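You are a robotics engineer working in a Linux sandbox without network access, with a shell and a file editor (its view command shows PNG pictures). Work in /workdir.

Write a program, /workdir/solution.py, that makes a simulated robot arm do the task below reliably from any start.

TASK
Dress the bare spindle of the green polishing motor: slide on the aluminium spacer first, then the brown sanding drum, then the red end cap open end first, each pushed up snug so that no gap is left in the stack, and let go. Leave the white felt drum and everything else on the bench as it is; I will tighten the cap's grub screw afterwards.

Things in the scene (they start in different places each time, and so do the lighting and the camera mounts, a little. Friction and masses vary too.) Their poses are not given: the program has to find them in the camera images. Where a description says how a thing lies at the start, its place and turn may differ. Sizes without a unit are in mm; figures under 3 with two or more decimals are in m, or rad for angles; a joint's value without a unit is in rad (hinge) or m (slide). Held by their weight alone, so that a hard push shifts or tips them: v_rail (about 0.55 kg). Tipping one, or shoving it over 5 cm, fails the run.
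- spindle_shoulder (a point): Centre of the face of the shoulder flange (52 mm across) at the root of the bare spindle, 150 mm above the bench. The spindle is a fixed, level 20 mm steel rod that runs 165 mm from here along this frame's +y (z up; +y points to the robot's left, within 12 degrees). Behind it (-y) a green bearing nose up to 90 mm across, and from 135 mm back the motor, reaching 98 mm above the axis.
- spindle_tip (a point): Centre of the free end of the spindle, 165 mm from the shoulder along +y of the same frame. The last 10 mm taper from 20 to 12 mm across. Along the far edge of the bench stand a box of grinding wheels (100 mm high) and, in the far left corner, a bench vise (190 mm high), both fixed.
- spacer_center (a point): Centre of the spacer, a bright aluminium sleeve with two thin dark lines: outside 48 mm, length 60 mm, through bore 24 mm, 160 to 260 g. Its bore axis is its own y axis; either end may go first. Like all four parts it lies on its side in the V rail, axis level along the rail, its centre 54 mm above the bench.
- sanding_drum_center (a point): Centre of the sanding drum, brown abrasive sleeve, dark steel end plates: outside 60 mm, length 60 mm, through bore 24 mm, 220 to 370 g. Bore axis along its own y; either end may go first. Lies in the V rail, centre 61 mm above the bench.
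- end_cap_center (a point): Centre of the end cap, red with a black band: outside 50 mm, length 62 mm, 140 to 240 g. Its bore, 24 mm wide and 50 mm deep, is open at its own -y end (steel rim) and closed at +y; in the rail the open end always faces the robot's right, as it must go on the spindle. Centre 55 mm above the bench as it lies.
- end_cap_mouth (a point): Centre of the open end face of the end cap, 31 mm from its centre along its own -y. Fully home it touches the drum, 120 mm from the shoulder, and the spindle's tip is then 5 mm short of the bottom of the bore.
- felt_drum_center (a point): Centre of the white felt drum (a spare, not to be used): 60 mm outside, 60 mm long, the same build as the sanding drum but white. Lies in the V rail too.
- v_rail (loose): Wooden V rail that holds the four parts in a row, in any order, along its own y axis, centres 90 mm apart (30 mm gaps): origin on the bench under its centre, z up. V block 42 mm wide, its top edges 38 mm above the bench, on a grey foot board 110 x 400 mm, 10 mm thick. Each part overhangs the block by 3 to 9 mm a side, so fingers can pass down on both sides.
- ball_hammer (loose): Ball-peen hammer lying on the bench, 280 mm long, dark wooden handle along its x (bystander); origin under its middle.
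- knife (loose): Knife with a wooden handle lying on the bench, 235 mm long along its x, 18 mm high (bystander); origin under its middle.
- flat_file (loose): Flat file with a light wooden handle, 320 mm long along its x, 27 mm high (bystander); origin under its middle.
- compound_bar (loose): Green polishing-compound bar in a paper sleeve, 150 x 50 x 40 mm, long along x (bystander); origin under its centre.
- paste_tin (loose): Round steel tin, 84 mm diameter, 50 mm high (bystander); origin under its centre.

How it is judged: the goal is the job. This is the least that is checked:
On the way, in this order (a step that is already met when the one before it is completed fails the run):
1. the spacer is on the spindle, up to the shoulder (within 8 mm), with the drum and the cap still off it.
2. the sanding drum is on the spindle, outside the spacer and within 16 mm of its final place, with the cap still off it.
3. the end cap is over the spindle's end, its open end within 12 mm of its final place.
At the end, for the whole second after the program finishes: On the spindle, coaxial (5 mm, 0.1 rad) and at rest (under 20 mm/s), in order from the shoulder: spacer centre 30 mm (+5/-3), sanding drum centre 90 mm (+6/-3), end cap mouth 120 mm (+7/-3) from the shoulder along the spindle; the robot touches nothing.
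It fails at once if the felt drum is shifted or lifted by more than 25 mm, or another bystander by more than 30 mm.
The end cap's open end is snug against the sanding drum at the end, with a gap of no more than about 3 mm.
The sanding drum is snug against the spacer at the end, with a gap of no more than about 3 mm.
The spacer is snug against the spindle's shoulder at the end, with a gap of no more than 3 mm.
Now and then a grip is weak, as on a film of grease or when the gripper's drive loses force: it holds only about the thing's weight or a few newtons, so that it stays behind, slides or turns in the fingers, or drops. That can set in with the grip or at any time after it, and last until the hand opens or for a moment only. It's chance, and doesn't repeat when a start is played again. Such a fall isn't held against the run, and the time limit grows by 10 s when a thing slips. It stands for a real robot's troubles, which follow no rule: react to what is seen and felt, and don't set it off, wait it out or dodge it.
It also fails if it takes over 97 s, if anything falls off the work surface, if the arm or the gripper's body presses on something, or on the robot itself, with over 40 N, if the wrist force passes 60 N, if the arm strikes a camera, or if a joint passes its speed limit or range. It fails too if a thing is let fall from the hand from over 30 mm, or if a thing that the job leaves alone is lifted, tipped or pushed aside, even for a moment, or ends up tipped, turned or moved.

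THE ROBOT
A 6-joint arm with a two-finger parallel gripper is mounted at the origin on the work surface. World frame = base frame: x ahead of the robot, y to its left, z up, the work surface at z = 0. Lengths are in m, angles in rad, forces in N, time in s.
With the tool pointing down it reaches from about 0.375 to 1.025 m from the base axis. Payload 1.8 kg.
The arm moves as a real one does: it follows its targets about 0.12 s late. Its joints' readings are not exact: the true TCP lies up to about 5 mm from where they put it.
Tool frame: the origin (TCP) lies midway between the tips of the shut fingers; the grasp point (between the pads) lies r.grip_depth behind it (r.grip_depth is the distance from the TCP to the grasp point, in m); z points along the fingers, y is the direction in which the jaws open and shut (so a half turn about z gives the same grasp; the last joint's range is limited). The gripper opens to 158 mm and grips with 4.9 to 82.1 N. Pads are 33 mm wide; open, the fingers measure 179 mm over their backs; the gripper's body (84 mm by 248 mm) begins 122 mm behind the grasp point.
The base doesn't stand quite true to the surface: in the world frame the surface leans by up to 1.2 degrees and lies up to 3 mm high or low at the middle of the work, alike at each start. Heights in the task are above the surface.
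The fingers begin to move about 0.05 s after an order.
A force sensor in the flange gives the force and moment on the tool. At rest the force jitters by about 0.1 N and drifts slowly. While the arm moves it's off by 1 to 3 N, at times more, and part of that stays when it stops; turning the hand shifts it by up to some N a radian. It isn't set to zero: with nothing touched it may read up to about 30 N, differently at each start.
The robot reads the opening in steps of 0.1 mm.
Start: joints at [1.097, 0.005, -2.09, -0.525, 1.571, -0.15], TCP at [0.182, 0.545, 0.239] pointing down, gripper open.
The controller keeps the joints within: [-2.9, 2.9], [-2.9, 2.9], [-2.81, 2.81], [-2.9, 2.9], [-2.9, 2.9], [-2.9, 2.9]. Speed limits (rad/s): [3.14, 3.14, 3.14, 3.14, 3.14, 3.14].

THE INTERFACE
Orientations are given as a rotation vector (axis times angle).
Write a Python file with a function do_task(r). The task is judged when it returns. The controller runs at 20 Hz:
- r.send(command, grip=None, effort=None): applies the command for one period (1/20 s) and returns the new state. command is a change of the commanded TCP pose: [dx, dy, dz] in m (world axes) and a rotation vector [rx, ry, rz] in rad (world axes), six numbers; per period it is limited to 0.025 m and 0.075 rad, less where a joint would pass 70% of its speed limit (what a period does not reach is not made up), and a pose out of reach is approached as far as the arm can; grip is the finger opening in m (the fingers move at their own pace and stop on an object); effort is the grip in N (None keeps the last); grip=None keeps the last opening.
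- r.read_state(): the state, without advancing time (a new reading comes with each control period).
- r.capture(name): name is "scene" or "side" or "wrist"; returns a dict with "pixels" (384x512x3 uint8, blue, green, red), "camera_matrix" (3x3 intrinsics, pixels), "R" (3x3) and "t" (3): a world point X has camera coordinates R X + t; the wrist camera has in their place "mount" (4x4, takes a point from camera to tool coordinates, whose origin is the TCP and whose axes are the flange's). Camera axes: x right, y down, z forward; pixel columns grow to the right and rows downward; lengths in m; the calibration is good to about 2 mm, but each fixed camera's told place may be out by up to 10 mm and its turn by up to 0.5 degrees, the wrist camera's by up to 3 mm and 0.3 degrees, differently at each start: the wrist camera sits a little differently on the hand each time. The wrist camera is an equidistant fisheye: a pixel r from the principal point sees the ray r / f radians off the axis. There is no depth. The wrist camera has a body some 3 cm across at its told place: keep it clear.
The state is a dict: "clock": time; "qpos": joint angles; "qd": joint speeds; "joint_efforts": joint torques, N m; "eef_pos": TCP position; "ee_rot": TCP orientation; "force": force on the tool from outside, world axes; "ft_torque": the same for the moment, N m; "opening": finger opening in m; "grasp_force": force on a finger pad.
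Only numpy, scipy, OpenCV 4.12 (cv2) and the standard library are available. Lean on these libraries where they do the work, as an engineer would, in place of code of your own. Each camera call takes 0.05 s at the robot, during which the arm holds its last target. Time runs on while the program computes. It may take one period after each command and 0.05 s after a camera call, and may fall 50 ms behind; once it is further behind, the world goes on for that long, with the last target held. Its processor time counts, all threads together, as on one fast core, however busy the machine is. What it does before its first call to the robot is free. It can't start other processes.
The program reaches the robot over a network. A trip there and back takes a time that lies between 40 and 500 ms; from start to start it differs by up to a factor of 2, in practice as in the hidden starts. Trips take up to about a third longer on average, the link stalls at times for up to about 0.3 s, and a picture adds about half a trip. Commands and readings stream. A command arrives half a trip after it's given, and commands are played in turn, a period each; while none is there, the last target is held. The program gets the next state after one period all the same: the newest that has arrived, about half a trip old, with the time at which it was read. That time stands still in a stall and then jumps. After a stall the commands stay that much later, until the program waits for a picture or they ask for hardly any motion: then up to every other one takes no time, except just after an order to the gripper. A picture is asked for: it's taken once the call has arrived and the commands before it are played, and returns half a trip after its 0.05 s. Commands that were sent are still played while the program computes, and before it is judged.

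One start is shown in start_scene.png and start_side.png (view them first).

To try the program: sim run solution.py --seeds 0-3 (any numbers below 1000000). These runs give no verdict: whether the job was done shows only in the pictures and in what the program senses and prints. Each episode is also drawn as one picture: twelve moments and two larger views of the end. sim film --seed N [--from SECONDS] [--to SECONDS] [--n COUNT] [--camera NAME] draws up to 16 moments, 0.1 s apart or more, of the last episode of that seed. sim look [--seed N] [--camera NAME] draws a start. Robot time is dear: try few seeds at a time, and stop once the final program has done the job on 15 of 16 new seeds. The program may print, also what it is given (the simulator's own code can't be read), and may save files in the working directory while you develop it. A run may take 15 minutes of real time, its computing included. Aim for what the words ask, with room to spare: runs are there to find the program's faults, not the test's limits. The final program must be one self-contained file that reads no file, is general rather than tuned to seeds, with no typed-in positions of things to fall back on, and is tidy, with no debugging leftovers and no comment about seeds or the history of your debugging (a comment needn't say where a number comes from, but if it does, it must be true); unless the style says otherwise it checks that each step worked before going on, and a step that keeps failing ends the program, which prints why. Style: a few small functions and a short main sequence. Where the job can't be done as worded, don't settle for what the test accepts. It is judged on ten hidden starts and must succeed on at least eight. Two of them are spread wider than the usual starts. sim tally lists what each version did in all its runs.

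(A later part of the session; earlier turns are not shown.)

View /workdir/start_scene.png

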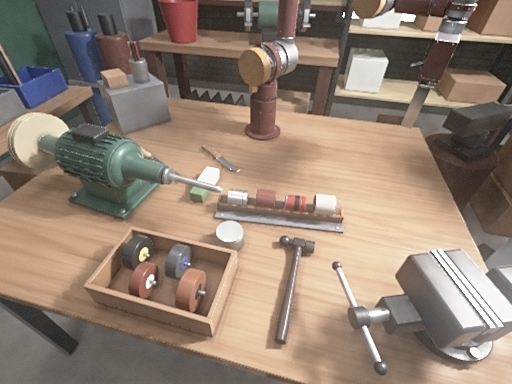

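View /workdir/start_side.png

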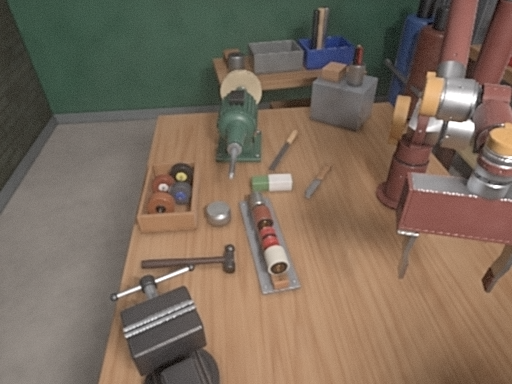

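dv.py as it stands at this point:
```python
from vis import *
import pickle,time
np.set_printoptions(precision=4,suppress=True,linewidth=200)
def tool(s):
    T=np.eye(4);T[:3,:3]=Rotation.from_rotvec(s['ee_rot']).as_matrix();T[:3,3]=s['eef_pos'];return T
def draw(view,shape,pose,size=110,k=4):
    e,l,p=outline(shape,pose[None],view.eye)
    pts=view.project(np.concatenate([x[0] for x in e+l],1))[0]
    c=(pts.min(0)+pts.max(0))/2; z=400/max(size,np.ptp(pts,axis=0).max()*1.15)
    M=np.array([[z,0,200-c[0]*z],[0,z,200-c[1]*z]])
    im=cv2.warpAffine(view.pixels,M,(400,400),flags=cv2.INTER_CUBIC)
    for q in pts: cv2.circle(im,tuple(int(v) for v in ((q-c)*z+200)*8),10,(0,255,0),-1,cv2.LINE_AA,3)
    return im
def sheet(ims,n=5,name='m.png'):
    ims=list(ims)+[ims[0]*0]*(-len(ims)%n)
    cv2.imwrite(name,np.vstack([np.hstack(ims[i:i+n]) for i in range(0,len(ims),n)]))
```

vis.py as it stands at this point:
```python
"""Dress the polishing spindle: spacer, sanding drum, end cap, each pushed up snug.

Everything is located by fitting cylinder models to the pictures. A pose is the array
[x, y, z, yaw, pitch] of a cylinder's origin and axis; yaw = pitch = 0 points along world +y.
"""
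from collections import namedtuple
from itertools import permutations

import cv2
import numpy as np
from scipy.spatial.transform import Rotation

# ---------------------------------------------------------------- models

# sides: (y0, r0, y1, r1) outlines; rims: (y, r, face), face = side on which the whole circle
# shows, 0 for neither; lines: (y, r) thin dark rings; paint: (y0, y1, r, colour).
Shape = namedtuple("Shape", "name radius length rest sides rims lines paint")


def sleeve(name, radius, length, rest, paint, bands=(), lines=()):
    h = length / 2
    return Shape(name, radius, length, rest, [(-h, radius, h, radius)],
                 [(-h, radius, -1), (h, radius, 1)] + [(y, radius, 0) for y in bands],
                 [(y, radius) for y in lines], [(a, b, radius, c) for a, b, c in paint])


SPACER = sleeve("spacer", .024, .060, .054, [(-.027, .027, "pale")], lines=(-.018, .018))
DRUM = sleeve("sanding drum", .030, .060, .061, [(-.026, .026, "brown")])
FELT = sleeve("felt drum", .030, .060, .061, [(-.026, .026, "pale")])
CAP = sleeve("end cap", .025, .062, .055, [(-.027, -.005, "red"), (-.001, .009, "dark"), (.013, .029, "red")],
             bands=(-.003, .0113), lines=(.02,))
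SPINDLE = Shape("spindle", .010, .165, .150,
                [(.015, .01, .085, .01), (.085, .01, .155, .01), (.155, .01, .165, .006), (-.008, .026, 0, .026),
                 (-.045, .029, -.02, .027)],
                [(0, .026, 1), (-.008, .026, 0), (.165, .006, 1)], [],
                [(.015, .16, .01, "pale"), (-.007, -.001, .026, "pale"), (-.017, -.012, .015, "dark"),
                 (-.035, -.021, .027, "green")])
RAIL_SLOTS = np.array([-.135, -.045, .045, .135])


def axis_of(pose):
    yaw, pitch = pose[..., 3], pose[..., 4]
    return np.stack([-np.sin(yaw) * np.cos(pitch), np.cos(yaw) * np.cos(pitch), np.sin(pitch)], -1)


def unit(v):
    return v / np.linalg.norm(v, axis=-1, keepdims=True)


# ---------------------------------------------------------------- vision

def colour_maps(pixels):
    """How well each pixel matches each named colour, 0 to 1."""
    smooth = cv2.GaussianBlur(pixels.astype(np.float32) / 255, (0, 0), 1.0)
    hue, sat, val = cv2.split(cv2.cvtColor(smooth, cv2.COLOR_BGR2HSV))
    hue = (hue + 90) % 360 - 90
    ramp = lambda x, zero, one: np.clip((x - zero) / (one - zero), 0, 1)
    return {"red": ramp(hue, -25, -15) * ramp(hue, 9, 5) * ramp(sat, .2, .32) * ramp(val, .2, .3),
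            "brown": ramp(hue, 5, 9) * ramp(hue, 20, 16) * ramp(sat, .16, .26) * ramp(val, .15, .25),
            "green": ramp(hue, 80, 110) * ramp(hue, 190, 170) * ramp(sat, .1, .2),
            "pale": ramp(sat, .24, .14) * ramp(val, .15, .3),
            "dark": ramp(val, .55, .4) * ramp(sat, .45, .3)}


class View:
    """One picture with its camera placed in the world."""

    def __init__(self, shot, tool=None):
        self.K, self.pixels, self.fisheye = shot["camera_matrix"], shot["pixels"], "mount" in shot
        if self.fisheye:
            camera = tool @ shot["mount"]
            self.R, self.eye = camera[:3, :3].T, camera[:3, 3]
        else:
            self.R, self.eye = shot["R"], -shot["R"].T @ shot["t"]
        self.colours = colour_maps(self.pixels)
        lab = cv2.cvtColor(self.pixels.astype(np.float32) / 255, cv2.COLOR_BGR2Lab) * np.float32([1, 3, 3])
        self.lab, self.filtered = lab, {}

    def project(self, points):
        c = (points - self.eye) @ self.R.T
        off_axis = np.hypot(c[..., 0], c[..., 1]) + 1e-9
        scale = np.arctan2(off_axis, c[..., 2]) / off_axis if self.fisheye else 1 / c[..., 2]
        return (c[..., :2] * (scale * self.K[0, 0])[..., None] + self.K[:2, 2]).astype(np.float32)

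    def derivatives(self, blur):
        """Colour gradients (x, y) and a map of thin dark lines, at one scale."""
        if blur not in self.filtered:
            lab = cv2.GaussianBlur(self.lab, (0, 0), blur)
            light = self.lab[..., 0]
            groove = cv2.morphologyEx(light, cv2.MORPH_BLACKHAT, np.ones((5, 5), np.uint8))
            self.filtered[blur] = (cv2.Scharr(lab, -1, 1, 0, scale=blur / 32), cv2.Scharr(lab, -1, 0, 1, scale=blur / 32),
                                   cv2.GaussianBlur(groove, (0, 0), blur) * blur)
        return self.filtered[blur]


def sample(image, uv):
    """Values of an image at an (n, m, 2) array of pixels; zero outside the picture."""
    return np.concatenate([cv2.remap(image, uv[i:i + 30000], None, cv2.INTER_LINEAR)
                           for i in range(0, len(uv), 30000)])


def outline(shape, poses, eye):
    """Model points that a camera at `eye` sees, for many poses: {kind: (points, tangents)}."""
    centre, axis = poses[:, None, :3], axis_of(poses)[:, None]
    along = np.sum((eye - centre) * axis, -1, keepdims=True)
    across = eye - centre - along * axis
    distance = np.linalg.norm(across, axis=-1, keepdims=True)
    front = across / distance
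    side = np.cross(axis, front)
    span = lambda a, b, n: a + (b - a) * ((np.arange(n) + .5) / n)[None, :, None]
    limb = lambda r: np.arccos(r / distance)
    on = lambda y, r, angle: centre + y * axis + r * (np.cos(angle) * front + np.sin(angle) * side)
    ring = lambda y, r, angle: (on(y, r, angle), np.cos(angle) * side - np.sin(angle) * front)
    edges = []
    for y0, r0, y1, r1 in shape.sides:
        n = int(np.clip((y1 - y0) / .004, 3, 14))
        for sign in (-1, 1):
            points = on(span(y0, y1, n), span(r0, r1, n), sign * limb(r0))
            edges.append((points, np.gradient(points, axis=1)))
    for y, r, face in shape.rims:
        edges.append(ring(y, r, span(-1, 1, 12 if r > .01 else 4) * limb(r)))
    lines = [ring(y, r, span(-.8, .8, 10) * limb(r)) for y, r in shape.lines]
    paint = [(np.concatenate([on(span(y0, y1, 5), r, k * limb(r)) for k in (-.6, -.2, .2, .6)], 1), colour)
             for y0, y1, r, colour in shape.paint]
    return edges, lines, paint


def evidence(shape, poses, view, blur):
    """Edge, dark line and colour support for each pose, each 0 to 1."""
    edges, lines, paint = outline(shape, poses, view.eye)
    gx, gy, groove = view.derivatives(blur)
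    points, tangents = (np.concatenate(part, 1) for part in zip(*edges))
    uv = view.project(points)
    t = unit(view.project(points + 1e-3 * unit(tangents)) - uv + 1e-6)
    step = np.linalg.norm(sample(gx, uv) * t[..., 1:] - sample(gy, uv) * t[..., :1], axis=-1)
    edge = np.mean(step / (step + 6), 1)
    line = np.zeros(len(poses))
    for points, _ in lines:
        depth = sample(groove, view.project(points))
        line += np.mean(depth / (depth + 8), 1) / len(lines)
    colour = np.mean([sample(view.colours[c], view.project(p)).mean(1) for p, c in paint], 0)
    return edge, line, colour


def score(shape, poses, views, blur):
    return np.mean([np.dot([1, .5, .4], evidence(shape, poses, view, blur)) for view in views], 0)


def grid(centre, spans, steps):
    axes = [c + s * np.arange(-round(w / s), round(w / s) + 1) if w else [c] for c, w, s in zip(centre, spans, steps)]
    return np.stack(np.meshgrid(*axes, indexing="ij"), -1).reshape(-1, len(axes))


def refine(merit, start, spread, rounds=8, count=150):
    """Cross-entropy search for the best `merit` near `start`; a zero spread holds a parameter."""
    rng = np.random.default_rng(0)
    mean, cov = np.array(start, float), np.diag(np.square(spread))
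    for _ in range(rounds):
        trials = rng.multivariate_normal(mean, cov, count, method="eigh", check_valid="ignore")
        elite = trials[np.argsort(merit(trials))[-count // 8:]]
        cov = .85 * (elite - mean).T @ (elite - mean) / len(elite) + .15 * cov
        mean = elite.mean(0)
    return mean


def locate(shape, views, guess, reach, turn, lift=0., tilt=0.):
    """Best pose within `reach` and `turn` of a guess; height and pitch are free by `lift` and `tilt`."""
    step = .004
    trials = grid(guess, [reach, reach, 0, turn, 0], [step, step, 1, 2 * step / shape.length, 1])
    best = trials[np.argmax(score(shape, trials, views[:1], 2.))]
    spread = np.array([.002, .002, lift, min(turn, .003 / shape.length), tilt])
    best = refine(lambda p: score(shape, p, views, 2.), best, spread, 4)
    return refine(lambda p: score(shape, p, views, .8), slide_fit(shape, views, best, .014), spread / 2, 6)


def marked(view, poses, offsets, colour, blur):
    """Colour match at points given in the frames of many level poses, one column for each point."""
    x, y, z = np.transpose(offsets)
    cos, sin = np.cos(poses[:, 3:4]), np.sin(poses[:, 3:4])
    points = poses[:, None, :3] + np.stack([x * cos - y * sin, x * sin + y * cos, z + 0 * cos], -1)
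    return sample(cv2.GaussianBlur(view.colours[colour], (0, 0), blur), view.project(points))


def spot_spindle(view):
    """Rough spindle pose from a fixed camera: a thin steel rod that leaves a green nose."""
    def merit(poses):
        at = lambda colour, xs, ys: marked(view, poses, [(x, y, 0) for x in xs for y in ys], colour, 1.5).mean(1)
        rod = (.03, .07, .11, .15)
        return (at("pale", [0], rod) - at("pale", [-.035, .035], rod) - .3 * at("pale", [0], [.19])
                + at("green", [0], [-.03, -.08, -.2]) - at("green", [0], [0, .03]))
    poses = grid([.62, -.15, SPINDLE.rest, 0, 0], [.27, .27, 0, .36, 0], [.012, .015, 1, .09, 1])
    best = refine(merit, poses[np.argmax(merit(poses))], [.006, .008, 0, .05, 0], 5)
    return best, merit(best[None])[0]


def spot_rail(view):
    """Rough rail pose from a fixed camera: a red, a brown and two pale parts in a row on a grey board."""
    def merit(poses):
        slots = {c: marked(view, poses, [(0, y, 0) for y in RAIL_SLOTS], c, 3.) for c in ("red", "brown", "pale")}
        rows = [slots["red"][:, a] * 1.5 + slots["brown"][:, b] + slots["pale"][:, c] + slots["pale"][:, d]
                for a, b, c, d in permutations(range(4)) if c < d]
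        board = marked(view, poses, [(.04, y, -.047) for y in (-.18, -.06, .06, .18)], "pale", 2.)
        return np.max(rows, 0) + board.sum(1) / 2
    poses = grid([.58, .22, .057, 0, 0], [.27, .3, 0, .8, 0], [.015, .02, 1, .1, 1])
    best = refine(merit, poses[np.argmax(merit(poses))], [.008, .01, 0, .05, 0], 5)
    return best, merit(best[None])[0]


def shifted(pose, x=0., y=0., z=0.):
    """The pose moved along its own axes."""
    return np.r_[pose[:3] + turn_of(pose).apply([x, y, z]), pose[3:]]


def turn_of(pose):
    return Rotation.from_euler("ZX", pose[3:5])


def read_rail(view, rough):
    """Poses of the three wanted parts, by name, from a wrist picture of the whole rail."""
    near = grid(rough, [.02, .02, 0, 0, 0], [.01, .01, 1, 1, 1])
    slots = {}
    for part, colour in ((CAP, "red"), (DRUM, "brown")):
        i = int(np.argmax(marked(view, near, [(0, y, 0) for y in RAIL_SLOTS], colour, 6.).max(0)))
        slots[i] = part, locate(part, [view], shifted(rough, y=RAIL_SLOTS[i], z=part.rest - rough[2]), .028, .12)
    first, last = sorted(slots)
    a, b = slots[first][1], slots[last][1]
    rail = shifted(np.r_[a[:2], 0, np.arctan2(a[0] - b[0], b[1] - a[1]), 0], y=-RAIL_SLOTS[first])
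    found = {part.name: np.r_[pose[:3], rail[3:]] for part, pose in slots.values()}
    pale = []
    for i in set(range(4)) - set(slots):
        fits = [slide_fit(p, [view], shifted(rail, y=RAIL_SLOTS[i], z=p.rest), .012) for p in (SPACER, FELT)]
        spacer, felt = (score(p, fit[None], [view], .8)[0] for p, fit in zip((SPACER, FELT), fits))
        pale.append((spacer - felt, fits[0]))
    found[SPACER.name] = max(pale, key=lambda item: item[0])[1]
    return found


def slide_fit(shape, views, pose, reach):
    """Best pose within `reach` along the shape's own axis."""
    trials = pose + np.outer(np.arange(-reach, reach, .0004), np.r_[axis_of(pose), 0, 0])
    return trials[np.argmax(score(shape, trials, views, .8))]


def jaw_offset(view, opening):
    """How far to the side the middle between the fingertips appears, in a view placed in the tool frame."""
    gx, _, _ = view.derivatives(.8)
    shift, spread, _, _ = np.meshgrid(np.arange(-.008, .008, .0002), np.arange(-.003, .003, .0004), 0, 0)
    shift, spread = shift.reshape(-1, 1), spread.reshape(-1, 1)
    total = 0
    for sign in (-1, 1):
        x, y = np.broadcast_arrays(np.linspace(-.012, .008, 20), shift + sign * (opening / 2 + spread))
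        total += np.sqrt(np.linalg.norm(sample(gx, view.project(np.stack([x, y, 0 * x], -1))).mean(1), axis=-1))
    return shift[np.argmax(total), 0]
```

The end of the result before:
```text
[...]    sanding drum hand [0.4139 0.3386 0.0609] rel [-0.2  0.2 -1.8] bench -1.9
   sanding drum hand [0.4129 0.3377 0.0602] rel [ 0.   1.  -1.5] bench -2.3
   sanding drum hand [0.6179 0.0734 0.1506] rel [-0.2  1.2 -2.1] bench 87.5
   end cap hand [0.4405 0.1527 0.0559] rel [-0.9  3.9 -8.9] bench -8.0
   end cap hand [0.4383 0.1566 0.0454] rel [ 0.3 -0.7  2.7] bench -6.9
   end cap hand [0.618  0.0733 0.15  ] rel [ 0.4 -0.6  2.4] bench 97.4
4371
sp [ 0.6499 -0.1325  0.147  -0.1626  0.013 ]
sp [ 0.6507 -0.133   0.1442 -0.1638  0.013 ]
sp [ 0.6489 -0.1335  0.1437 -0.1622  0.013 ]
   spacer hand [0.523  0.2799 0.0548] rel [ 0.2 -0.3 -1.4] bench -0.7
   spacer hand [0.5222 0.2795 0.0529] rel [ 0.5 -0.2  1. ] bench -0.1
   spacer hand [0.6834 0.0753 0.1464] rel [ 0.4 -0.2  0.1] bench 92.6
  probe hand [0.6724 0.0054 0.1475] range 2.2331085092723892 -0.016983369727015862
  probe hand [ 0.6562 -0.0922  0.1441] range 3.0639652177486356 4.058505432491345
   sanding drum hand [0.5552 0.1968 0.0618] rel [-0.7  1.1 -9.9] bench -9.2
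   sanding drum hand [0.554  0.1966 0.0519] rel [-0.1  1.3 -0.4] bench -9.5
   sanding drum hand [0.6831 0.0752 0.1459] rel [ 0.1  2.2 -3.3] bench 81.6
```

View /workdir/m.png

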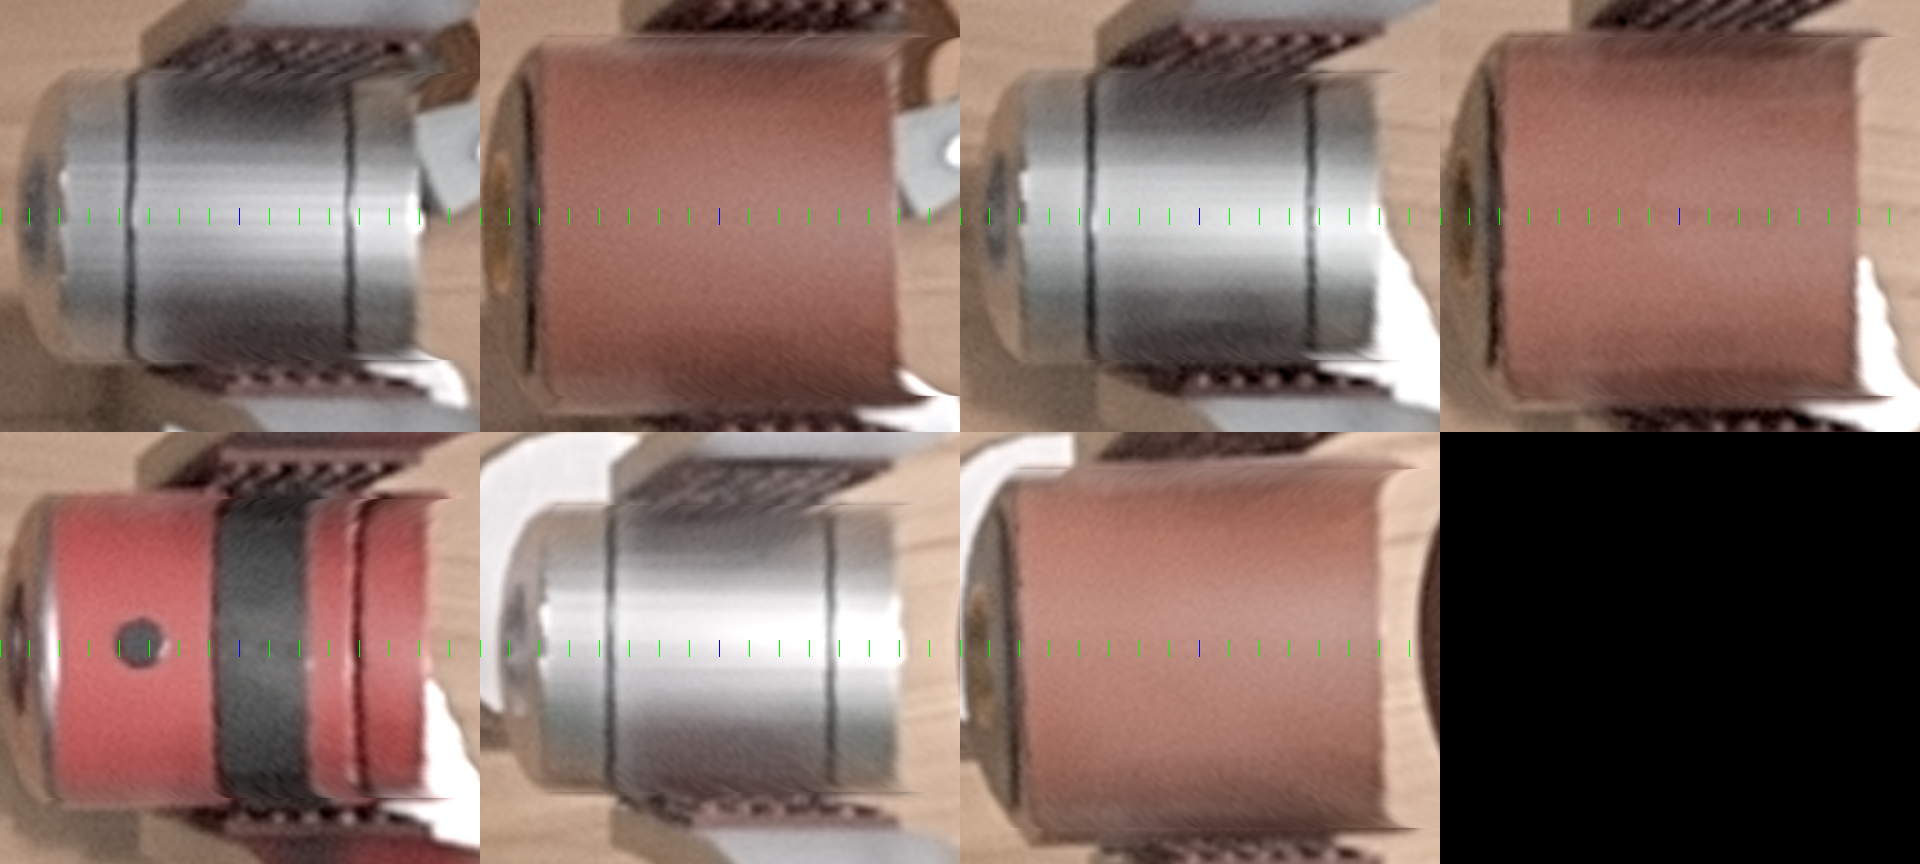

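```bash
cd /workdir; cat > t.py <<'E'
from dv import *
S,log,N=pickle.load(open('d/ex3_7174.pkl','rb'))
sp=[n for n in N if n[0]=='probe'][0][1];R=turn_of(sp).inv()
L=[l for l in log if 16<l[3]['clock']<20 or 25.6<l[3]['clock']<31]
f0=S[7]['s']['force'];c0=L[0][0]
for c,g,e,s in L: print(round(s['clock'],2),(R.apply(c-c0)*1000).round(1),(R.apply(s['eef_pos']+[0,0,.0115]-sp[:3])*1000).round(1),R.apply(s['force']-f0).round(1),round(s['opening'],4))
E
python3 t.py
```

```text
16.03 [0. 0. 0.] [  0.1 150.7  -0.3] [-0.7  0.  -1.1] 0.0478
16.08 [ 0.  -2.5 -0. ] [  0.1 148.2  -0.3] [-0.2  0.5 -1.9] 0.0478
16.13 [ 0.  -2.5 -0. ] [  0.2 145.7  -0.3] [-0.5 -0.1 -0.3] 0.0478
16.18 [ 0.  -2.5 -0. ] [  0.2 143.2  -0.3] [ 0.1 -0.1  0.1] 0.0478
16.23 [ 0.  -2.5 -0. ] [  0.2 140.8  -0.3] [ 0.5 -0.8  0.9] 0.0478
16.28 [ 0.  -2.5 -0. ] [  0.1 139.5  -0.3] [-0.1 -0.6  0.6] 0.0478
16.33 [ 0.  -2.5 -0. ] [  0.2 139.6  -0.3] [0.1 0.4 0.1] 0.0478
16.38 [ 0.  -2.5 -0. ] [  0.2 139.9  -0.3] [-0.1  0.5 -0.1] 0.0478
16.43 [ 0.  -2.5 -0. ] [  0.2 139.7  -0.3] [-0.6  0.6  0.4] 0.0478
16.48 [ 0.3 -2.5 -0. ] [  0.2 139.6  -0.3] [-0.2  0.1  0.1] 0.0478
16.53 [ 0.6 -2.5 -0. ] [  0.2 139.7  -0.3] [-0.5  0.4 -0.1] 0.0478
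16.58 [ 0.9 -2.5 -0. ] [  0.2 139.8  -0.3] [-0.8  0.6 -0.3] 0.0478
16.63 [ 1.2 -2.5 -0. ] [  0.2 139.7  -0.3] [-1.1  0.4 -0.6] 0.0478
16.68 [ 1.5 -2.5 -0. ] [  0.6 139.6  -0.3] [-1.2  0.3 -0.9] 0.0478
16.73 [ 1.8 -2.5 -0. ] [  0.8 139.5  -0.4] [-1.5  0.1 -1.2] 0.0478
16.78 [ 2.1 -2.5 -0. ] [  1.  139.4  -0.6] [-1.7  0.2 -1.2] 0.0478
16.83 [ 2.4 -2.5 -0. ] [  1.2 139.4  -0.7] [-2.   0.4 -1.8] 0.0478
16.88 [ 2.7 -2.5 -0. ] [  1.4 139.3  -0.8] [-2.6  0.4 -2.1] 0.0478
16.93 [ 3.  -2.5 -0. ] [  1.5 139.2  -0.9] [-3.8  1.  -1.1] 0.0478
16.98 [ 2.5 -2.5 -0. ] [  1.6 139.1  -1.1] [-4.   0.7 -1.2] 0.0478
17.03 [ 1.5 -2.5 -0. ] [  1.6 139.   -1.2] [-4.   1.  -1.1] 0.0478
17.08 [ 0.5 -2.5 -0. ] [  1.7 139.   -1.3] [-3.7  1.  -1.3] 0.0478
17.13 [ 0.  -2.5 -0. ] [  1.7 139.   -1.3] [-3.6  0.7 -2.2] 0.0478
17.18 [ 0.  -2.5 -0. ] [  1.7 139.   -1.3] [-3.3  0.8 -1.8] 0.0478
17.23 [ 0.  -2.5 -0. ] [  1.7 139.   -1.3] [-3.3  0.7 -1.5] 0.0478
17.28 [ 0.  -2.5 -0. ] [  1.7 139.   -1.3] [-3.3  0.5 -1.9] 0.0478
17.33 [ 0.  -2.5 -0. ] [  1.7 139.   -1.3] [-2.1  0.5 -1.3] 0.0478
17.38 [ 0.  -2.5 -0. ] [  1.6 139.1  -1.1] [-1.9  0.6 -0.8] 0.0478
17.43 [-0.3 -2.5 -0. ] [  1.4 139.2  -0.8] [-1.8  0.7 -0.6] 0.0478
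17.48 [-0.6 -2.5 -0. ] [  1.2 139.4  -0.7] [-0.8  0.6 -1. ] 0.0478
17.53 [-0.9 -2.5 -0. ] [  0.9 139.4  -0.5] [-0.6  0.4 -1.2] 0.0478
17.58 [-1.2 -2.5 -0. ] [  0.6 139.5  -0.3] [-0.2  0.5 -0.7] 0.0478
17.63 [-1.5 -2.5 -0. ] [  0.1 139.7  -0.3] [ 0.3  0.2 -0.4] 0.0478
17.68 [-1.8 -2.5 -0. ] [ -0.4 139.9  -0.3] [ 0.4  0.5 -0.4] 0.0478
17.73 [-2.1 -2.5 -0. ] [ -0.7 140.   -0.3] [ 3.1  0.1 -2.9] 0.0478
17.78 [-1.6 -2.5 -0. ] [ -1.2 140.3  -0.6] [ 4.5  0.1 -5.2] 0.0478
17.83 [-0.5 -2.5 -0. ] [ -1.5 140.5  -0.8] [ 7.2 -0.5 -7.1] 0.0478
17.88 [-0.  -2.5 -0. ] [ -1.5 140.5  -0.8] [ 7.9 -0.5 -8.1] 0.0478
17.93 [-0.  -2.5 -0. ] [ -1.5 140.5  -0.8] [ 7.3 -0.4 -7.6] 0.0478
17.98 [-0.  -2.5 -0. ] [ -1.5 140.5  -0.8] [ 7.  -0.4 -7.4] 0.0478
18.03 [-0.  -2.5 -0. ] [ -1.5 140.5  -0.8] [ 7.2 -0.5 -7.4] 0.0478
18.08 [-0.  -2.5 -0. ] [ -1.5 140.5  -0.8] [ 7.4 -0.5 -7.4] 0.0478
18.13 [-0.  -2.5 -0. ] [ -1.5 140.5  -0.8] [ 7.2 -0.6 -7.5] 0.0478
18.18 [ 0.  -2.5  0.3] [ -1.5 140.5  -0.8] [ 7.2 -0.7 -7.6] 0.0478
18.23 [ 0.  -2.5  0.6] [ -1.5 140.5  -0.8] [ 7.2 -0.5 -7.5] 0.0478
18.28 [ 0.  -2.5  0.9] [ -1.5 140.5  -0.8] [ 7.3 -0.6 -7.5] 0.0478
18.33 [ 0.  -2.5  1.2] [ -1.5 140.5  -0.8] [ 7.5 -0.4 -7.3] 0.0478
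18.38 [ 0.  -2.5  1.5] [ -1.5 140.5  -0.8] [ 7.6 -0.9 -7.3] 0.0478
18.43 [ 0.  -2.5  1.8] [ -1.5 140.5  -0.8] [ 7.5 -0.6 -7.3] 0.0478
18.48 [ 0.  -2.5  2.1] [ -1.5 140.5  -0.8] [ 7.5 -0.6 -7.6] 0.0478
18.53 [ 0.  -2.5  2.4] [ -1.5 140.5  -0.8] [ 7.5 -0.6 -7.4] 0.0478
18.58 [ 0.  -2.5  2.7] [ -1.5 140.5  -0.8] [ 7.5 -1.  -7.6] 0.0478
18.63 [ 0.  -2.5  3. ] [ -1.5 140.5  -0.8] [ 8.3 -1.  -8.7] 0.0478
18.68 [ 0.  -2.5  3.3] [ -1.6 140.5  -0.7] [ 10.3  -1.2 -11.5] 0.0478
18.73 [ 0.  -2.5  2.8] [ -1.6 140.5  -0.7] [ 12.2  -1.5 -13.6] 0.0478
18.78 [ 0.  -2.5  1.6] [ -1.6 140.5  -0.7] [ 13.6  -2.1 -16. ] 0.0478
18.83 [ 0.  -2.5  0.5] [ -1.6 140.5  -0.7] [ 14.1  -2.1 -16.3] 0.0478
18.88 [ 0.  -2.5 -0. ] [ -1.6 140.5  -0.7] [ 14.1  -2.  -16.4] 0.0478
18.93 [ 0.  -2.5 -0. ] [ -1.6 140.5  -0.7] [ 13.6  -2.3 -16.2] 0.0478
18.98 [ 0.  -2.5 -0. ] [ -1.6 140.5  -0.7] [ 13.8  -1.9 -16.1] 0.0478
19.03 [ 0.  -2.5 -0. ] [ -1.6 140.5  -0.7] [ 13.7  -2.2 -15.8] 0.0478
19.08 [ 0.  -2.5 -0. ] [ -1.6 140.5  -0.7] [ 13.7  -2.2 -16.1] 0.0478
19.13 [ 0.  -2.5 -0. ] [ -1.6 140.5  -0.7] [ 13.8  -1.8 -16.1] 0.0478
19.18 [ 0.  -2.5 -0.3] [ -1.6 140.5  -0.7] [ 13.6  -2.1 -16.1] 0.0478
19.23 [-0.  -2.5 -0.6] [ -1.6 140.5  -0.7] [ 13.5  -1.9 -16.4] 0.0478
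19.28 [-0.  -2.5 -0.9] [ -1.6 140.5  -0.7] [ 13.7  -2.1 -16.3] 0.0478
19.33 [-0.  -2.5 -1.2] [ -1.6 140.5  -0.7] [ 13.6  -2.1 -16.2] 0.0478
19.38 [-0.  -2.5 -1.5] [ -1.6 140.5  -0.7] [ 13.7  -2.1 -16.2] 0.0478
19.43 [-0.  -2.5 -1.8] [ -1.6 140.5  -0.7] [ 12.7  -2.  -15.5] 0.0478
19.48 [-0.  -2.5 -2.1] [ -1.5 140.5  -0.7] [ 10.3  -1.4 -13.6] 0.0478
19.53 [-0.  -2.5 -2.4] [ -1.5 140.5  -0.7] [  7.7  -0.8 -10.6] 0.0478
19.58 [-0.  -2.5 -1.8] [ -1.5 140.5  -0.7] [ 5.4 -0.1 -8.1] 0.0478
19.63 [-0.  -2.5 -0.6] [ -1.4 140.5  -0.7] [ 3.4  0.3 -5.8] 0.0478
19.68 [ 0.  -2.5 -0. ] [ -1.3 140.5  -0.7] [ 2.4  0.8 -3.5] 0.0478
19.73 [ 0.  -5.5 -0.1] [ -1.2 140.4  -0.6] [ 2.6  0.6 -3.9] 0.0478
19.78 [ 0.1 -8.5 -0.2] [ -1.2 140.4  -0.6] [ 2.9  0.4 -4.1] 0.0478
19.83 [  0.1 -11.5  -0.2] [ -1.2 140.4  -0.6] [ 3.1  0.5 -4.1] 0.0478
19.88 [  0.2 -14.5  -0.3] [ -1.1 140.2  -0.6] [ 1.8  3.2 -2.8] 0.0478
19.93 [  0.2 -17.4  -0.4] [ -0.5 137.6  -0.3] [ 1.   2.5 -2.6] 0.0478
19.98 [  0.2 -20.4  -0.4] [ -0.4 133.6  -0.3] [-0.5  0.6 -1. ] 0.0478
25.63 [   0.1 -101.4   -0.9] [-1.4 41.9 -1.2] [ 5.4 -0.3 -9.3] 0.0478
25.68 [   0.1 -101.4   -0.5] [-1.4 41.9 -1.2] [ 4.9 -0.  -8.9] 0.0478
25.73 [   0.3 -102.2   -0.7] [-1.4 41.9 -1.2] [ 4.6 -0.  -8.8] 0.0478
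25.78 [   0.4 -102.9   -1. ] [-1.4 41.9 -1.2] [ 5.   0.3 -8.7] 0.0478
25.83 [   0.5 -103.7   -1.2] [-1.4 41.9 -1.2] [ 4.7  0.3 -8.7] 0.0478
25.88 [   0.6 -104.4   -1.4] [-1.4 41.9 -1.2] [ 3.6  0.6 -6.8] 0.0478
25.93 [   0.7 -105.2   -1.6] [-1.1 41.7 -1.1] [ 0.7  1.3 -2.9] 0.0478
25.98 [   0.7 -105.9   -1.7] [-0.2 41.2 -0.8] [-0.3  1.3 -3.9] 0.0478
26.03 [   0.7 -106.7   -1.8] [ 0.5 40.5 -0.7] [-0.5  0.2 -2.6] 0.0478
26.08 [   0.7 -107.4   -1.8] [ 0.9 40.1 -1. ] [-0.9  1.5 -1.7] 0.0478
26.13 [   0.7 -108.2   -1.8] [ 1.2 39.2 -1.2] [ 0.   1.9 -0.8] 0.0478
26.18 [   0.7 -108.9   -1.8] [ 1.4 37.9 -1.2] [ 0.3  0.9 -0.7] 0.0478
26.23 [   0.7 -109.7   -1.8] [ 1.4 36.7 -1.3] [-0.3  1.1 -0.4] 0.0478
26.28 [   0.7 -110.4   -1.8] [ 1.5 35.6 -1.4] [-0.1  0.9 -0.5] 0.0478
26.33 [   0.7 -111.2   -1.8] [ 1.5 34.5 -1.4] [-0.1  0.6 -0.3] 0.0478
26.38 [   0.7 -111.9   -1.8] [ 1.5 33.5 -1.5] [ 0.3 -0.  -0. ] 0.0478
26.43 [   0.7 -112.7   -1.8] [ 1.5 32.4 -1.5] [0.4 0.4 0.2] 0.0478
26.48 [   0.7 -113.4   -1.8] [ 1.4 31.5 -1.5] [ 0.6  0.7 -0.4] 0.0478
26.53 [   0.7 -114.2   -1.8] [ 1.4 30.6 -1.6] [ 0.6  0.8 -0.5] 0.0478
26.58 [   0.7 -114.9   -1.8] [ 1.5 30.2 -1.7] [-0.2  1.8  0.3] 0.0478
26.63 [   0.7 -115.7   -1.8] [ 1.6 30.2 -1.8] [0.2 3.2 0.2] 0.0478
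26.68 [   0.7 -116.4   -1.8] [ 1.8 30.3 -2. ] [0.  4.4 0.5] 0.0478
26.73 [   0.7 -117.    -1.8] [ 1.9 30.3 -2.1] [-0.6  5.4  0.5] 0.0478
26.78 [   0.7 -117.4   -1.8] [ 2.  30.3 -2.3] [-0.3  7.1  1. ] 0.0478
26.83 [   0.7 -117.6   -1.8] [ 2.  30.4 -2.4] [-1.   8.4  1.4] 0.0478
26.88 [   0.7 -117.7   -1.8] [ 2.  30.4 -2.6] [-0.8  8.7  1.9] 0.0478
26.93 [   0.7 -117.7   -1.8] [ 2.  30.4 -2.7] [-1.   9.2  1.9] 0.0478
26.98 [   0.7 -117.7   -1.8] [ 2.  30.4 -2.8] [-1.   9.4  1.9] 0.0478
27.03 [   0.7 -117.7   -1.8] [ 2.  30.4 -2.8] [-1.1  9.9  2. ] 0.0478
27.08 [   0.7 -117.6   -1.8] [ 2.  30.5 -2.9] [-1.4  9.6  2.2] 0.0478
27.13 [   0.7 -117.6   -1.8] [ 2.  30.4 -2.9] [-1.4  9.7  2.1] 0.0478
27.18 [   0.7 -117.6   -1.8] [ 2.  30.5 -2.9] [-1.2  9.8  1.9] 0.0478
27.23 [   0.7 -117.6   -1.8] [ 2.  30.5 -2.9] [-1.3  9.6  2.2] 0.0478
27.28 [   0.7 -117.6   -1.8] [ 2.  30.5 -2.9] [-1.3  9.8  2. ] 0.0478
27.33 [   0.7 -117.6   -1.8] [ 2.  30.5 -2.9] [-1.2  9.8  1.9] 0.0478
27.38 [   0.7 -117.6   -1.8] [ 2.  30.5 -2.9] [-1.   9.9  2.2] 0.0478
27.43 [   0.7 -117.6   -1.8] [ 2.  30.5 -2.9] [-1.3  9.9  1.9] 0.0478
27.48 [   0.7 -117.6   -1.8] [ 2.  30.5 -2.9] [-1.2  9.7  2.2] 0.0478
27.53 [   0.7 -117.6   -1.8] [ 2.  30.5 -2.9] [-1.4  9.7  2.2] 0.0478
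27.58 [   0.7 -117.6   -1.8] [ 2.  30.5 -2.9] [-1.2  9.7  1.9] 0.0478
27.77 [   0.7 -117.6   -1.8] [ 2.  30.5 -2.9] [-1.2  9.7  2. ] 0.0478
27.82 [   0.7 -117.6   -1.8] [ 2.  30.5 -2.9] [-1.3  9.8  1.7] 0.0478
27.88 [   0.7 -117.6   -1.8] [ 0.8 25.2 -2.1] [-1.5 -3.   0.6] 0.0526
27.93 [   0.7 -117.6   -1.8] [ 1.3 21.9 -0.6] [-0.3 -4.2  2.3] 0.0642
27.98 [   0.7 -117.6   -1.8] [ 2.2 23.  -0.3] [0.8 0.2 2.4] 0.0731
28.02 [   0.7 -117.6   -1.8] [ 2.  24.1 -0.8] [-0.3  2.4  1.4] 0.0763
28.07 [   0.7 -117.6   -1.8] [ 1.6 22.8 -0.9] [-0.6 -0.5  1.3] 0.0775
28.12 [   0.7 -117.6   -1.8] [ 1.8 22.2 -0.5] [-0.8 -1.2  2. ] 0.0778
28.18 [   0.7 -117.6   -1.8] [ 2.  23.  -0.4] [0.3 0.8 2.5] 0.078
28.23 [   0.7 -117.6   -1.8] [ 1.8 23.2 -0.8] [0.1 0.1 1.6] 0.078
28.27 [   0.7 -117.6   -1.8] [ 1.6 22.6 -0.8] [-0.3 -0.7  1.8] 0.078
28.32 [   0.7 -117.6   -1.8] [ 1.9 22.8 -0.5] [ 0.4 -0.5  2.4] 0.078
28.38 [   0.7 -117.6   -1.8] [ 2.  23.4 -0.6] [0.7 0.4 2.4] 0.078
28.43 [   0.7 -117.6   -1.8] [ 1.5 23.4 -1. ] [0.6 0.2 2.1] 0.078
28.48 [   0.7 -117.6   -1.8] [ 1.2 23.2 -1.2] [0.2 0.2 1.6] 0.078
28.52 [   0.7 -117.6   -1.8] [ 1.5 23.5 -1. ] [0.7 0.6 2. ] 0.078
28.72 [   0.7 -117.6   -0.3] [ 1.6 23.6 -1. ] [0.3 0.8 1.8] 0.078
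28.77 [   0.7 -117.5    3.6] [ 1.7 23.5 -0.9] [0.6 0.6 2.4] 0.078
28.82 [   0.7 -117.5    9.6] [ 1.4 23.4 -1. ] [0.5 0.7 2.1] 0.078
28.87 [   0.7 -117.4   17.1] [ 0.6 23.9 -1.6] [0.3 0.5 1.6] 0.078
28.92 [   0.7 -117.3   25.7] [-1.  24.7 -1.6] [ 0.4  0.2 -0.9] 0.078
28.97 [   0.7 -117.3   34.7] [-2.5 25.1  1.6] [-0.9 -0.8 -1.8] 0.078
29.02 [   0.7 -117.2   43.7] [-1.9 25.2  9. ] [0.7 0.3 0.2] 0.078
29.07 [   0.7 -117.1   52.3] [-0.4 24.8 18.7] [ 0.5 -0.   1.6] 0.078
29.12 [   0.7 -117.1   59.8] [ 0.5 24.2 28.5] [-0.2 -0.4  2.3] 0.078
29.17 [   0.7 -117.    65.8] [ 0.7 24.1 37.7] [0.8 0.2 2.1] 0.078
29.22 [   0.7 -117.    69.8] [ 0.9 24.4 46.5] [ 0.5 -0.   2. ] 0.078
29.27 [   0.7 -117.    71.2] [ 1.1 24.3 54.7] [-0.2 -0.1  3.7] 0.078
29.32 [   0.7 -117.    71.2] [ 1.5 24.  61.8] [-0.7 -0.   4.1] 0.078
29.37 [   0.7 -117.    71.2] [ 1.8 24.  67.1] [0.5 0.1 4.4] 0.078
29.42 [   0.7 -117.    71.2] [ 1.9 24.2 70. ] [1.1 0.3 4.6] 0.078
29.47 [   0.7 -117.    71.2] [ 1.3 24.3 70.5] [0.7 0.3 3.1] 0.078
29.52 [   0.7 -117.    71.2] [ 0.2 24.6 69.6] [ 0.3 -0.2  1.8] 0.078
29.57 [   0.7 -117.    71.2] [-0.2 25.  69. ] [1.  0.4 1.6] 0.078
29.62 [   0.7 -117.    71.2] [ 0.  24.8 69.4] [0.6 0.6 2.4] 0.078
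29.8 [   0.4 -116.1   71.2] [ 0.1 24.8 69.9] [0.2 0.4 2.5] 0.078
29.85 [  -0.6 -113.4   71.2] [ 0.2 24.7 70.3] [0.3 0.4 2.8] 0.078
29.9 [  -2.2 -109.    71.1] [ 0.2 24.8 70.4] [0.5 0.3 2.5] 0.0828
29.95 [  -4.3 -103.    71.1] [-0.  24.9 70.7] [0.5 0.2 1.8] 0.0874
30.0 [ -7.  -95.6  71. ] [ 0.  25.  72.1] [ 1.1 -2.1  2.6] 0.0891
30.05 [-10.2 -86.8  71. ] [-0.8 27.8 73.3] [ 1.2 -2.1  3.8] 0.0897
30.1 [-13.9 -76.6  70.9] [-3.1 34.1 72.9] [ 1.1 -1.5  3.1] 0.0899
30.15 [-17.9 -65.3  70.8] [-6.9 42.1 71.4] [-0.5 -0.8  1.7] 0.0899
30.2 [-22.4 -52.9  70.7] [-10.6  51.   70.3] [-0.5 -1.4  1.2] 0.09
30.25 [-27.3 -39.4  70.6] [-13.9  61.1  70.2] [-0.5 -1.2  2. ] 0.09
30.3 [-32.5 -25.1  70.5] [-17.2  72.5  70.6] [ 0.  -1.3  2.4] 0.09
30.35 [-37.9  -9.9  70.3] [-21.2  84.8  70.9] [-0.1 -1.1  3. ] 0.09
30.4 [-43.7   6.   70.2] [-25.9  97.9  70.8] [-0.7 -1.6  3.5] 0.09
30.45 [-49.6  22.5  70.1] [-30.9 112.   70.7] [ 1.  -1.6  1.7] 0.09
30.5 [-55.8  39.5  69.9] [-36.2 127.   70.7] [-0.5 -0.5  0.6] 0.09
30.55 [-62.1  57.   69.8] [-41.8 142.5  70.7] [ 1.1 -1.   1.9] 0.09
30.6 [-68.5  74.8  69.7] [-47.6 158.8  70.7] [ 0.2 -0.9  2.8] 0.09
30.65 [-75.   92.8  69.5] [-53.6 175.6  70.7] [ 0.5 -1.8  3.1] 0.09
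30.7 [-81.6 111.   69.4] [-59.8 192.9  70.7] [0.7 0.5 3.4] 0.09
30.75 [-88.1 129.3  69.2] [-66.1 210.5  70.6] [-0.1 -0.8  2. ] 0.09
30.8 [-94.7 147.5  69.1] [-72.6 228.4  70.6] [0.2 0.1 3.3] 0.09
30.85 [-101.2  165.5   68.9] [-79.  246.5  70.5] [0.2 0.6 2.7] 0.09
30.9 [-107.6  183.3   68.8] [-85.5 264.6  70.5] [ 0.4 -0.2  1.9] 0.09
30.95 [-113.9  200.8   68.7] [-91.9 282.8  70.5] [-0.3  0.4  2.5] 0.09
```

```bash
cd /workdir; cat > t.py <<'E'
from dv import *
from scipy.optimize import least_squares
for f in ('3220','7174','4371'):
  S,log,N=pickle.load(open(f'd/ex3_{f}.pkl','rb'))
  sp=[n for n in N if n[0]=='probe'][0][1];R=turn_of(sp).inv()
  f0=S[7]['s']['force'];t0=S[7]['s']['clock'];t1=S[8]['s']['clock']
  A=np.array([np.r_[R.apply(s['eef_pos']+[0,0,.0115]-sp[:3])*1000,R.apply(s['force']-f0)] for c,g,e,s in log if t0<s['clock']<t1])
  for y in (140,41):
    B=A[abs(A[:,1]-y)<2.5];F=B[:,[3,5]];m=np.linalg.norm(F,axis=1);C=B[m>3][:,[0,2]]+(1.9+m[m>3,None]/30)*unit(F[m>3])
    c=np.median(C,0);w=sp[:3]+turn_of(sp).apply([c[0]/1000,y/1000,c[1]/1000])
    print(f,y,len(C),c.round(1),C.std(0).round(1),w,'grasp',S[6]['s']['eef_pos']+[0,0,.0115],'D',(w[2]-S[6]['s']['eef_pos'][2]-.0115-.096)*1000)
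E
python3 t.py
```

```text
3220 140 54 [-0.1 -3.3] [0.3 0.4] [ 0.6384 -0.0169  0.1443] grasp [0.5629 0.2107 0.0516] D -3.355573845723367
3220 41 59 [ 0.8 -3.7] [0.2 0.4] [ 0.632  -0.1157  0.1431] grasp [0.5629 0.2107 0.0516] D -4.516105816423935
7174 140 53 [ 0.  -2.4] [0.2 0.3] [0.6269 0.003  0.1477] grasp [0.4519 0.0662 0.0518] D -0.09215642912326072
7174 41 54 [ 0.1 -3. ] [0.2 0.3] [ 0.6392 -0.0953  0.1463] grasp [0.4519 0.0662 0.0518] D -1.4621549842345898
4371 140 28 [-0.1 -0.7] [0.5 0.3] [0.6719 0.0058 0.1455] grasp [0.5222 0.2795 0.0529] D -3.411243578897855
4371 41 29 [-0.3 -1.4] [0.3 0.3] [ 0.6557 -0.0919  0.144 ] grasp [0.5222 0.2795 0.0529] D -4.886116217630521
```

```bash
cd /workdir; python3 - <<'E'
s=open('vis.py').read()
s=s.replace('''        edges.append(ring(y, r, span(-1, 1, 12 if r > .01 else 4) * limb(r)))
''','''        edges.append(ring(y, r, span(-1, 1, 12 if r > .01 else 4) * limb(r)))
        if face * np.mean((along - y) / distance) > .12:
            edges.append(ring(y, r, np.pi + span(-1.2, 1.2, 8 if r > .01 else 3)))
''')
open('vis.py','w').write(s)
E
cat > t.py <<'E'
from dv import *
import vis
def hand(s): return s['eef_pos']-Rotation.from_rotvec(s['ee_rot']).apply([0,0,.0115])
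bz=lambda p:-.001+.005*(p[0]-.55)+.0137*(p[1]-.1)
data=[]
for f in ('3220','7174','4371'):
    S,log,N=pickle.load(open(f'd/ex3_{f}.pkl','rb'))
    k=0
    for n in N[1:]:
        if n[0]=='probe': continue
        P={p.name:p for p in (SPACER,DRUM,CAP)}[n[0]];h=hand(S[n[1]]['s']);q=n[2].copy()
        if h[2]<.1: z=bz(q)+P.rest;gz=z-h[2]
        else: z=h[2]+gz
        q[2]=z;q[4]=.0137
        data.append((f,n[0],View(S[n[1]],tool(S[n[1]]['s'])),q))
def test(P):
    out=[]
    for f,n,v,q in data:
        if n!=P.name: continue
        a=refine(lambda p:score(P,p,[v],.8),q,[.001,.002,.003,.005,0],10)
        b=refine(lambda p:score(P,p,[v],.8),q,[.001,.002,.003,.005,.04],12)
        out.append([(a-q)[2]*1000,(b-q)[2]*1000,(b-q)[4]*100,score(P,b[None],[v],.8)[0]])
    print(P.name,P.rims);print(np.array(out).T.round(2))
test(SPACER)
for h in (.03,.029,.0285): test(DRUM._replace(rims=[(-h,.03,-1),(h,.03,1)],sides=[(-h,.03,h,.03)]))
for a,b in ((-.031,.031),(-.029,.03),(-.028,.03)): test(CAP._replace(rims=[(a,.025,-1),(b,.025,1)]+CAP.rims[2:]))
E
python3 t.py
for s in $(seq 10 33); do sim look --seed $s --camera side >/dev/null; done; python3 -c "
import cv2,numpy as np,glob
fs=sorted(glob.glob('pics/look_*.png'),key=lambda f:int(f[10:-4]))[-24:]
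im=[cv2.imread(f)[60:384,90:400] for f in fs]
cv2.imwrite('m.png',np.vstack([np.hstack(im[i:i+6]) for i in range(0,24,6)]))"
```

View /workdir/m.png

```text
spacer [(-0.03, 0.024, -1), (0.03, 0.024, 1)]
[[-2.04 -1.45 -1.49  1.05  0.49  0.1  -2.41 -2.16 -2.58]
 [-2.86 -2.98 -0.91 -0.57 -0.79 -0.3  -3.64 -3.12 -2.68]
 [ 2.64  3.58  1.36  3.71  3.85  1.51  3.01  3.35  0.3 ]
 [ 1.15  1.03  1.08  1.17  1.09  1.15  1.14  1.04  1.1 ]]
sanding drum [(-0.03, 0.03, -1), (0.03, 0.03, 1)]
[[ -7.42  -8.12  -6.87  -4.38  -4.11  -4.94  -9.69  -9.78 -12.2 ]
 [ -7.51  -7.93  -6.92  -4.13  -3.71  -4.91  -9.76  -9.6  -12.18]
 [  2.21   1.17  -0.71   0.71  -0.91   0.21  -0.04  -1.25  -1.08]
 [  0.93   0.84   0.87   0.95   0.89   0.9    0.96   0.86   0.9 ]]
sanding drum [(-0.029, 0.03, -1), (0.029, 0.03, 1)]
[[-3.79 -4.17 -3.73 -1.4  -1.36 -1.45 -7.11 -5.82 -5.54]
 [-3.82 -4.65 -6.28 -1.63 -1.87 -1.4  -7.26 -6.67 -5.48]
 [ 2.04  1.73  6.94  1.53  2.12  0.32  0.85  1.93  0.21]
 [ 0.93  0.83  0.89  0.96  0.89  0.91  0.97  0.86  0.91]]
sanding drum [(-0.0285, 0.03, -1), (0.0285, 0.03, 1)]
[[-2.4  -0.85  0.01  0.16  0.17  0.48 -5.07 -3.73 -3.56]
 [-2.21 -4.11 -5.64 -0.01 -0.6   0.46 -5.16 -4.34 -3.71]
 [ 2.21  6.5   8.66  2.11  3.33  0.7   0.94  2.08  0.07]
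 [ 0.93  0.85  0.9   0.96  0.89  0.91  0.97  0.86  0.92]]
end cap [(-0.031, 0.025, -1), (0.031, 0.025, 1), (-0.003, 0.025, 0), (0.0113, 0.025, 0)]
[[ -4.23  -2.81  -3.09]
 [ -4.15  -9.43 -10.18]
 [ -0.24  10.87   7.14]
 [  1.31   1.32   1.33]]
end cap [(-0.029, 0.025, -1), (0.03, 0.025, 1), (-0.003, 0.025, 0), (0.0113, 0.025, 0)]
[[-0.53 -0.24 -0.87]
 [-8.08 -4.29 -5.47]
 [12.46  5.58  7.77]
 [ 1.33  1.32  1.33]]
end cap [(-0.028, 0.025, -1), (0.03, 0.025, 1), (-0.003, 0.025, 0), (0.0113, 0.025, 0)]
[[ 0.37  1.84  1.72]
 [-4.26 -1.86 -4.26]
 [ 6.93  6.04  8.41]
 [ 1.35  1.32  1.32]]
```

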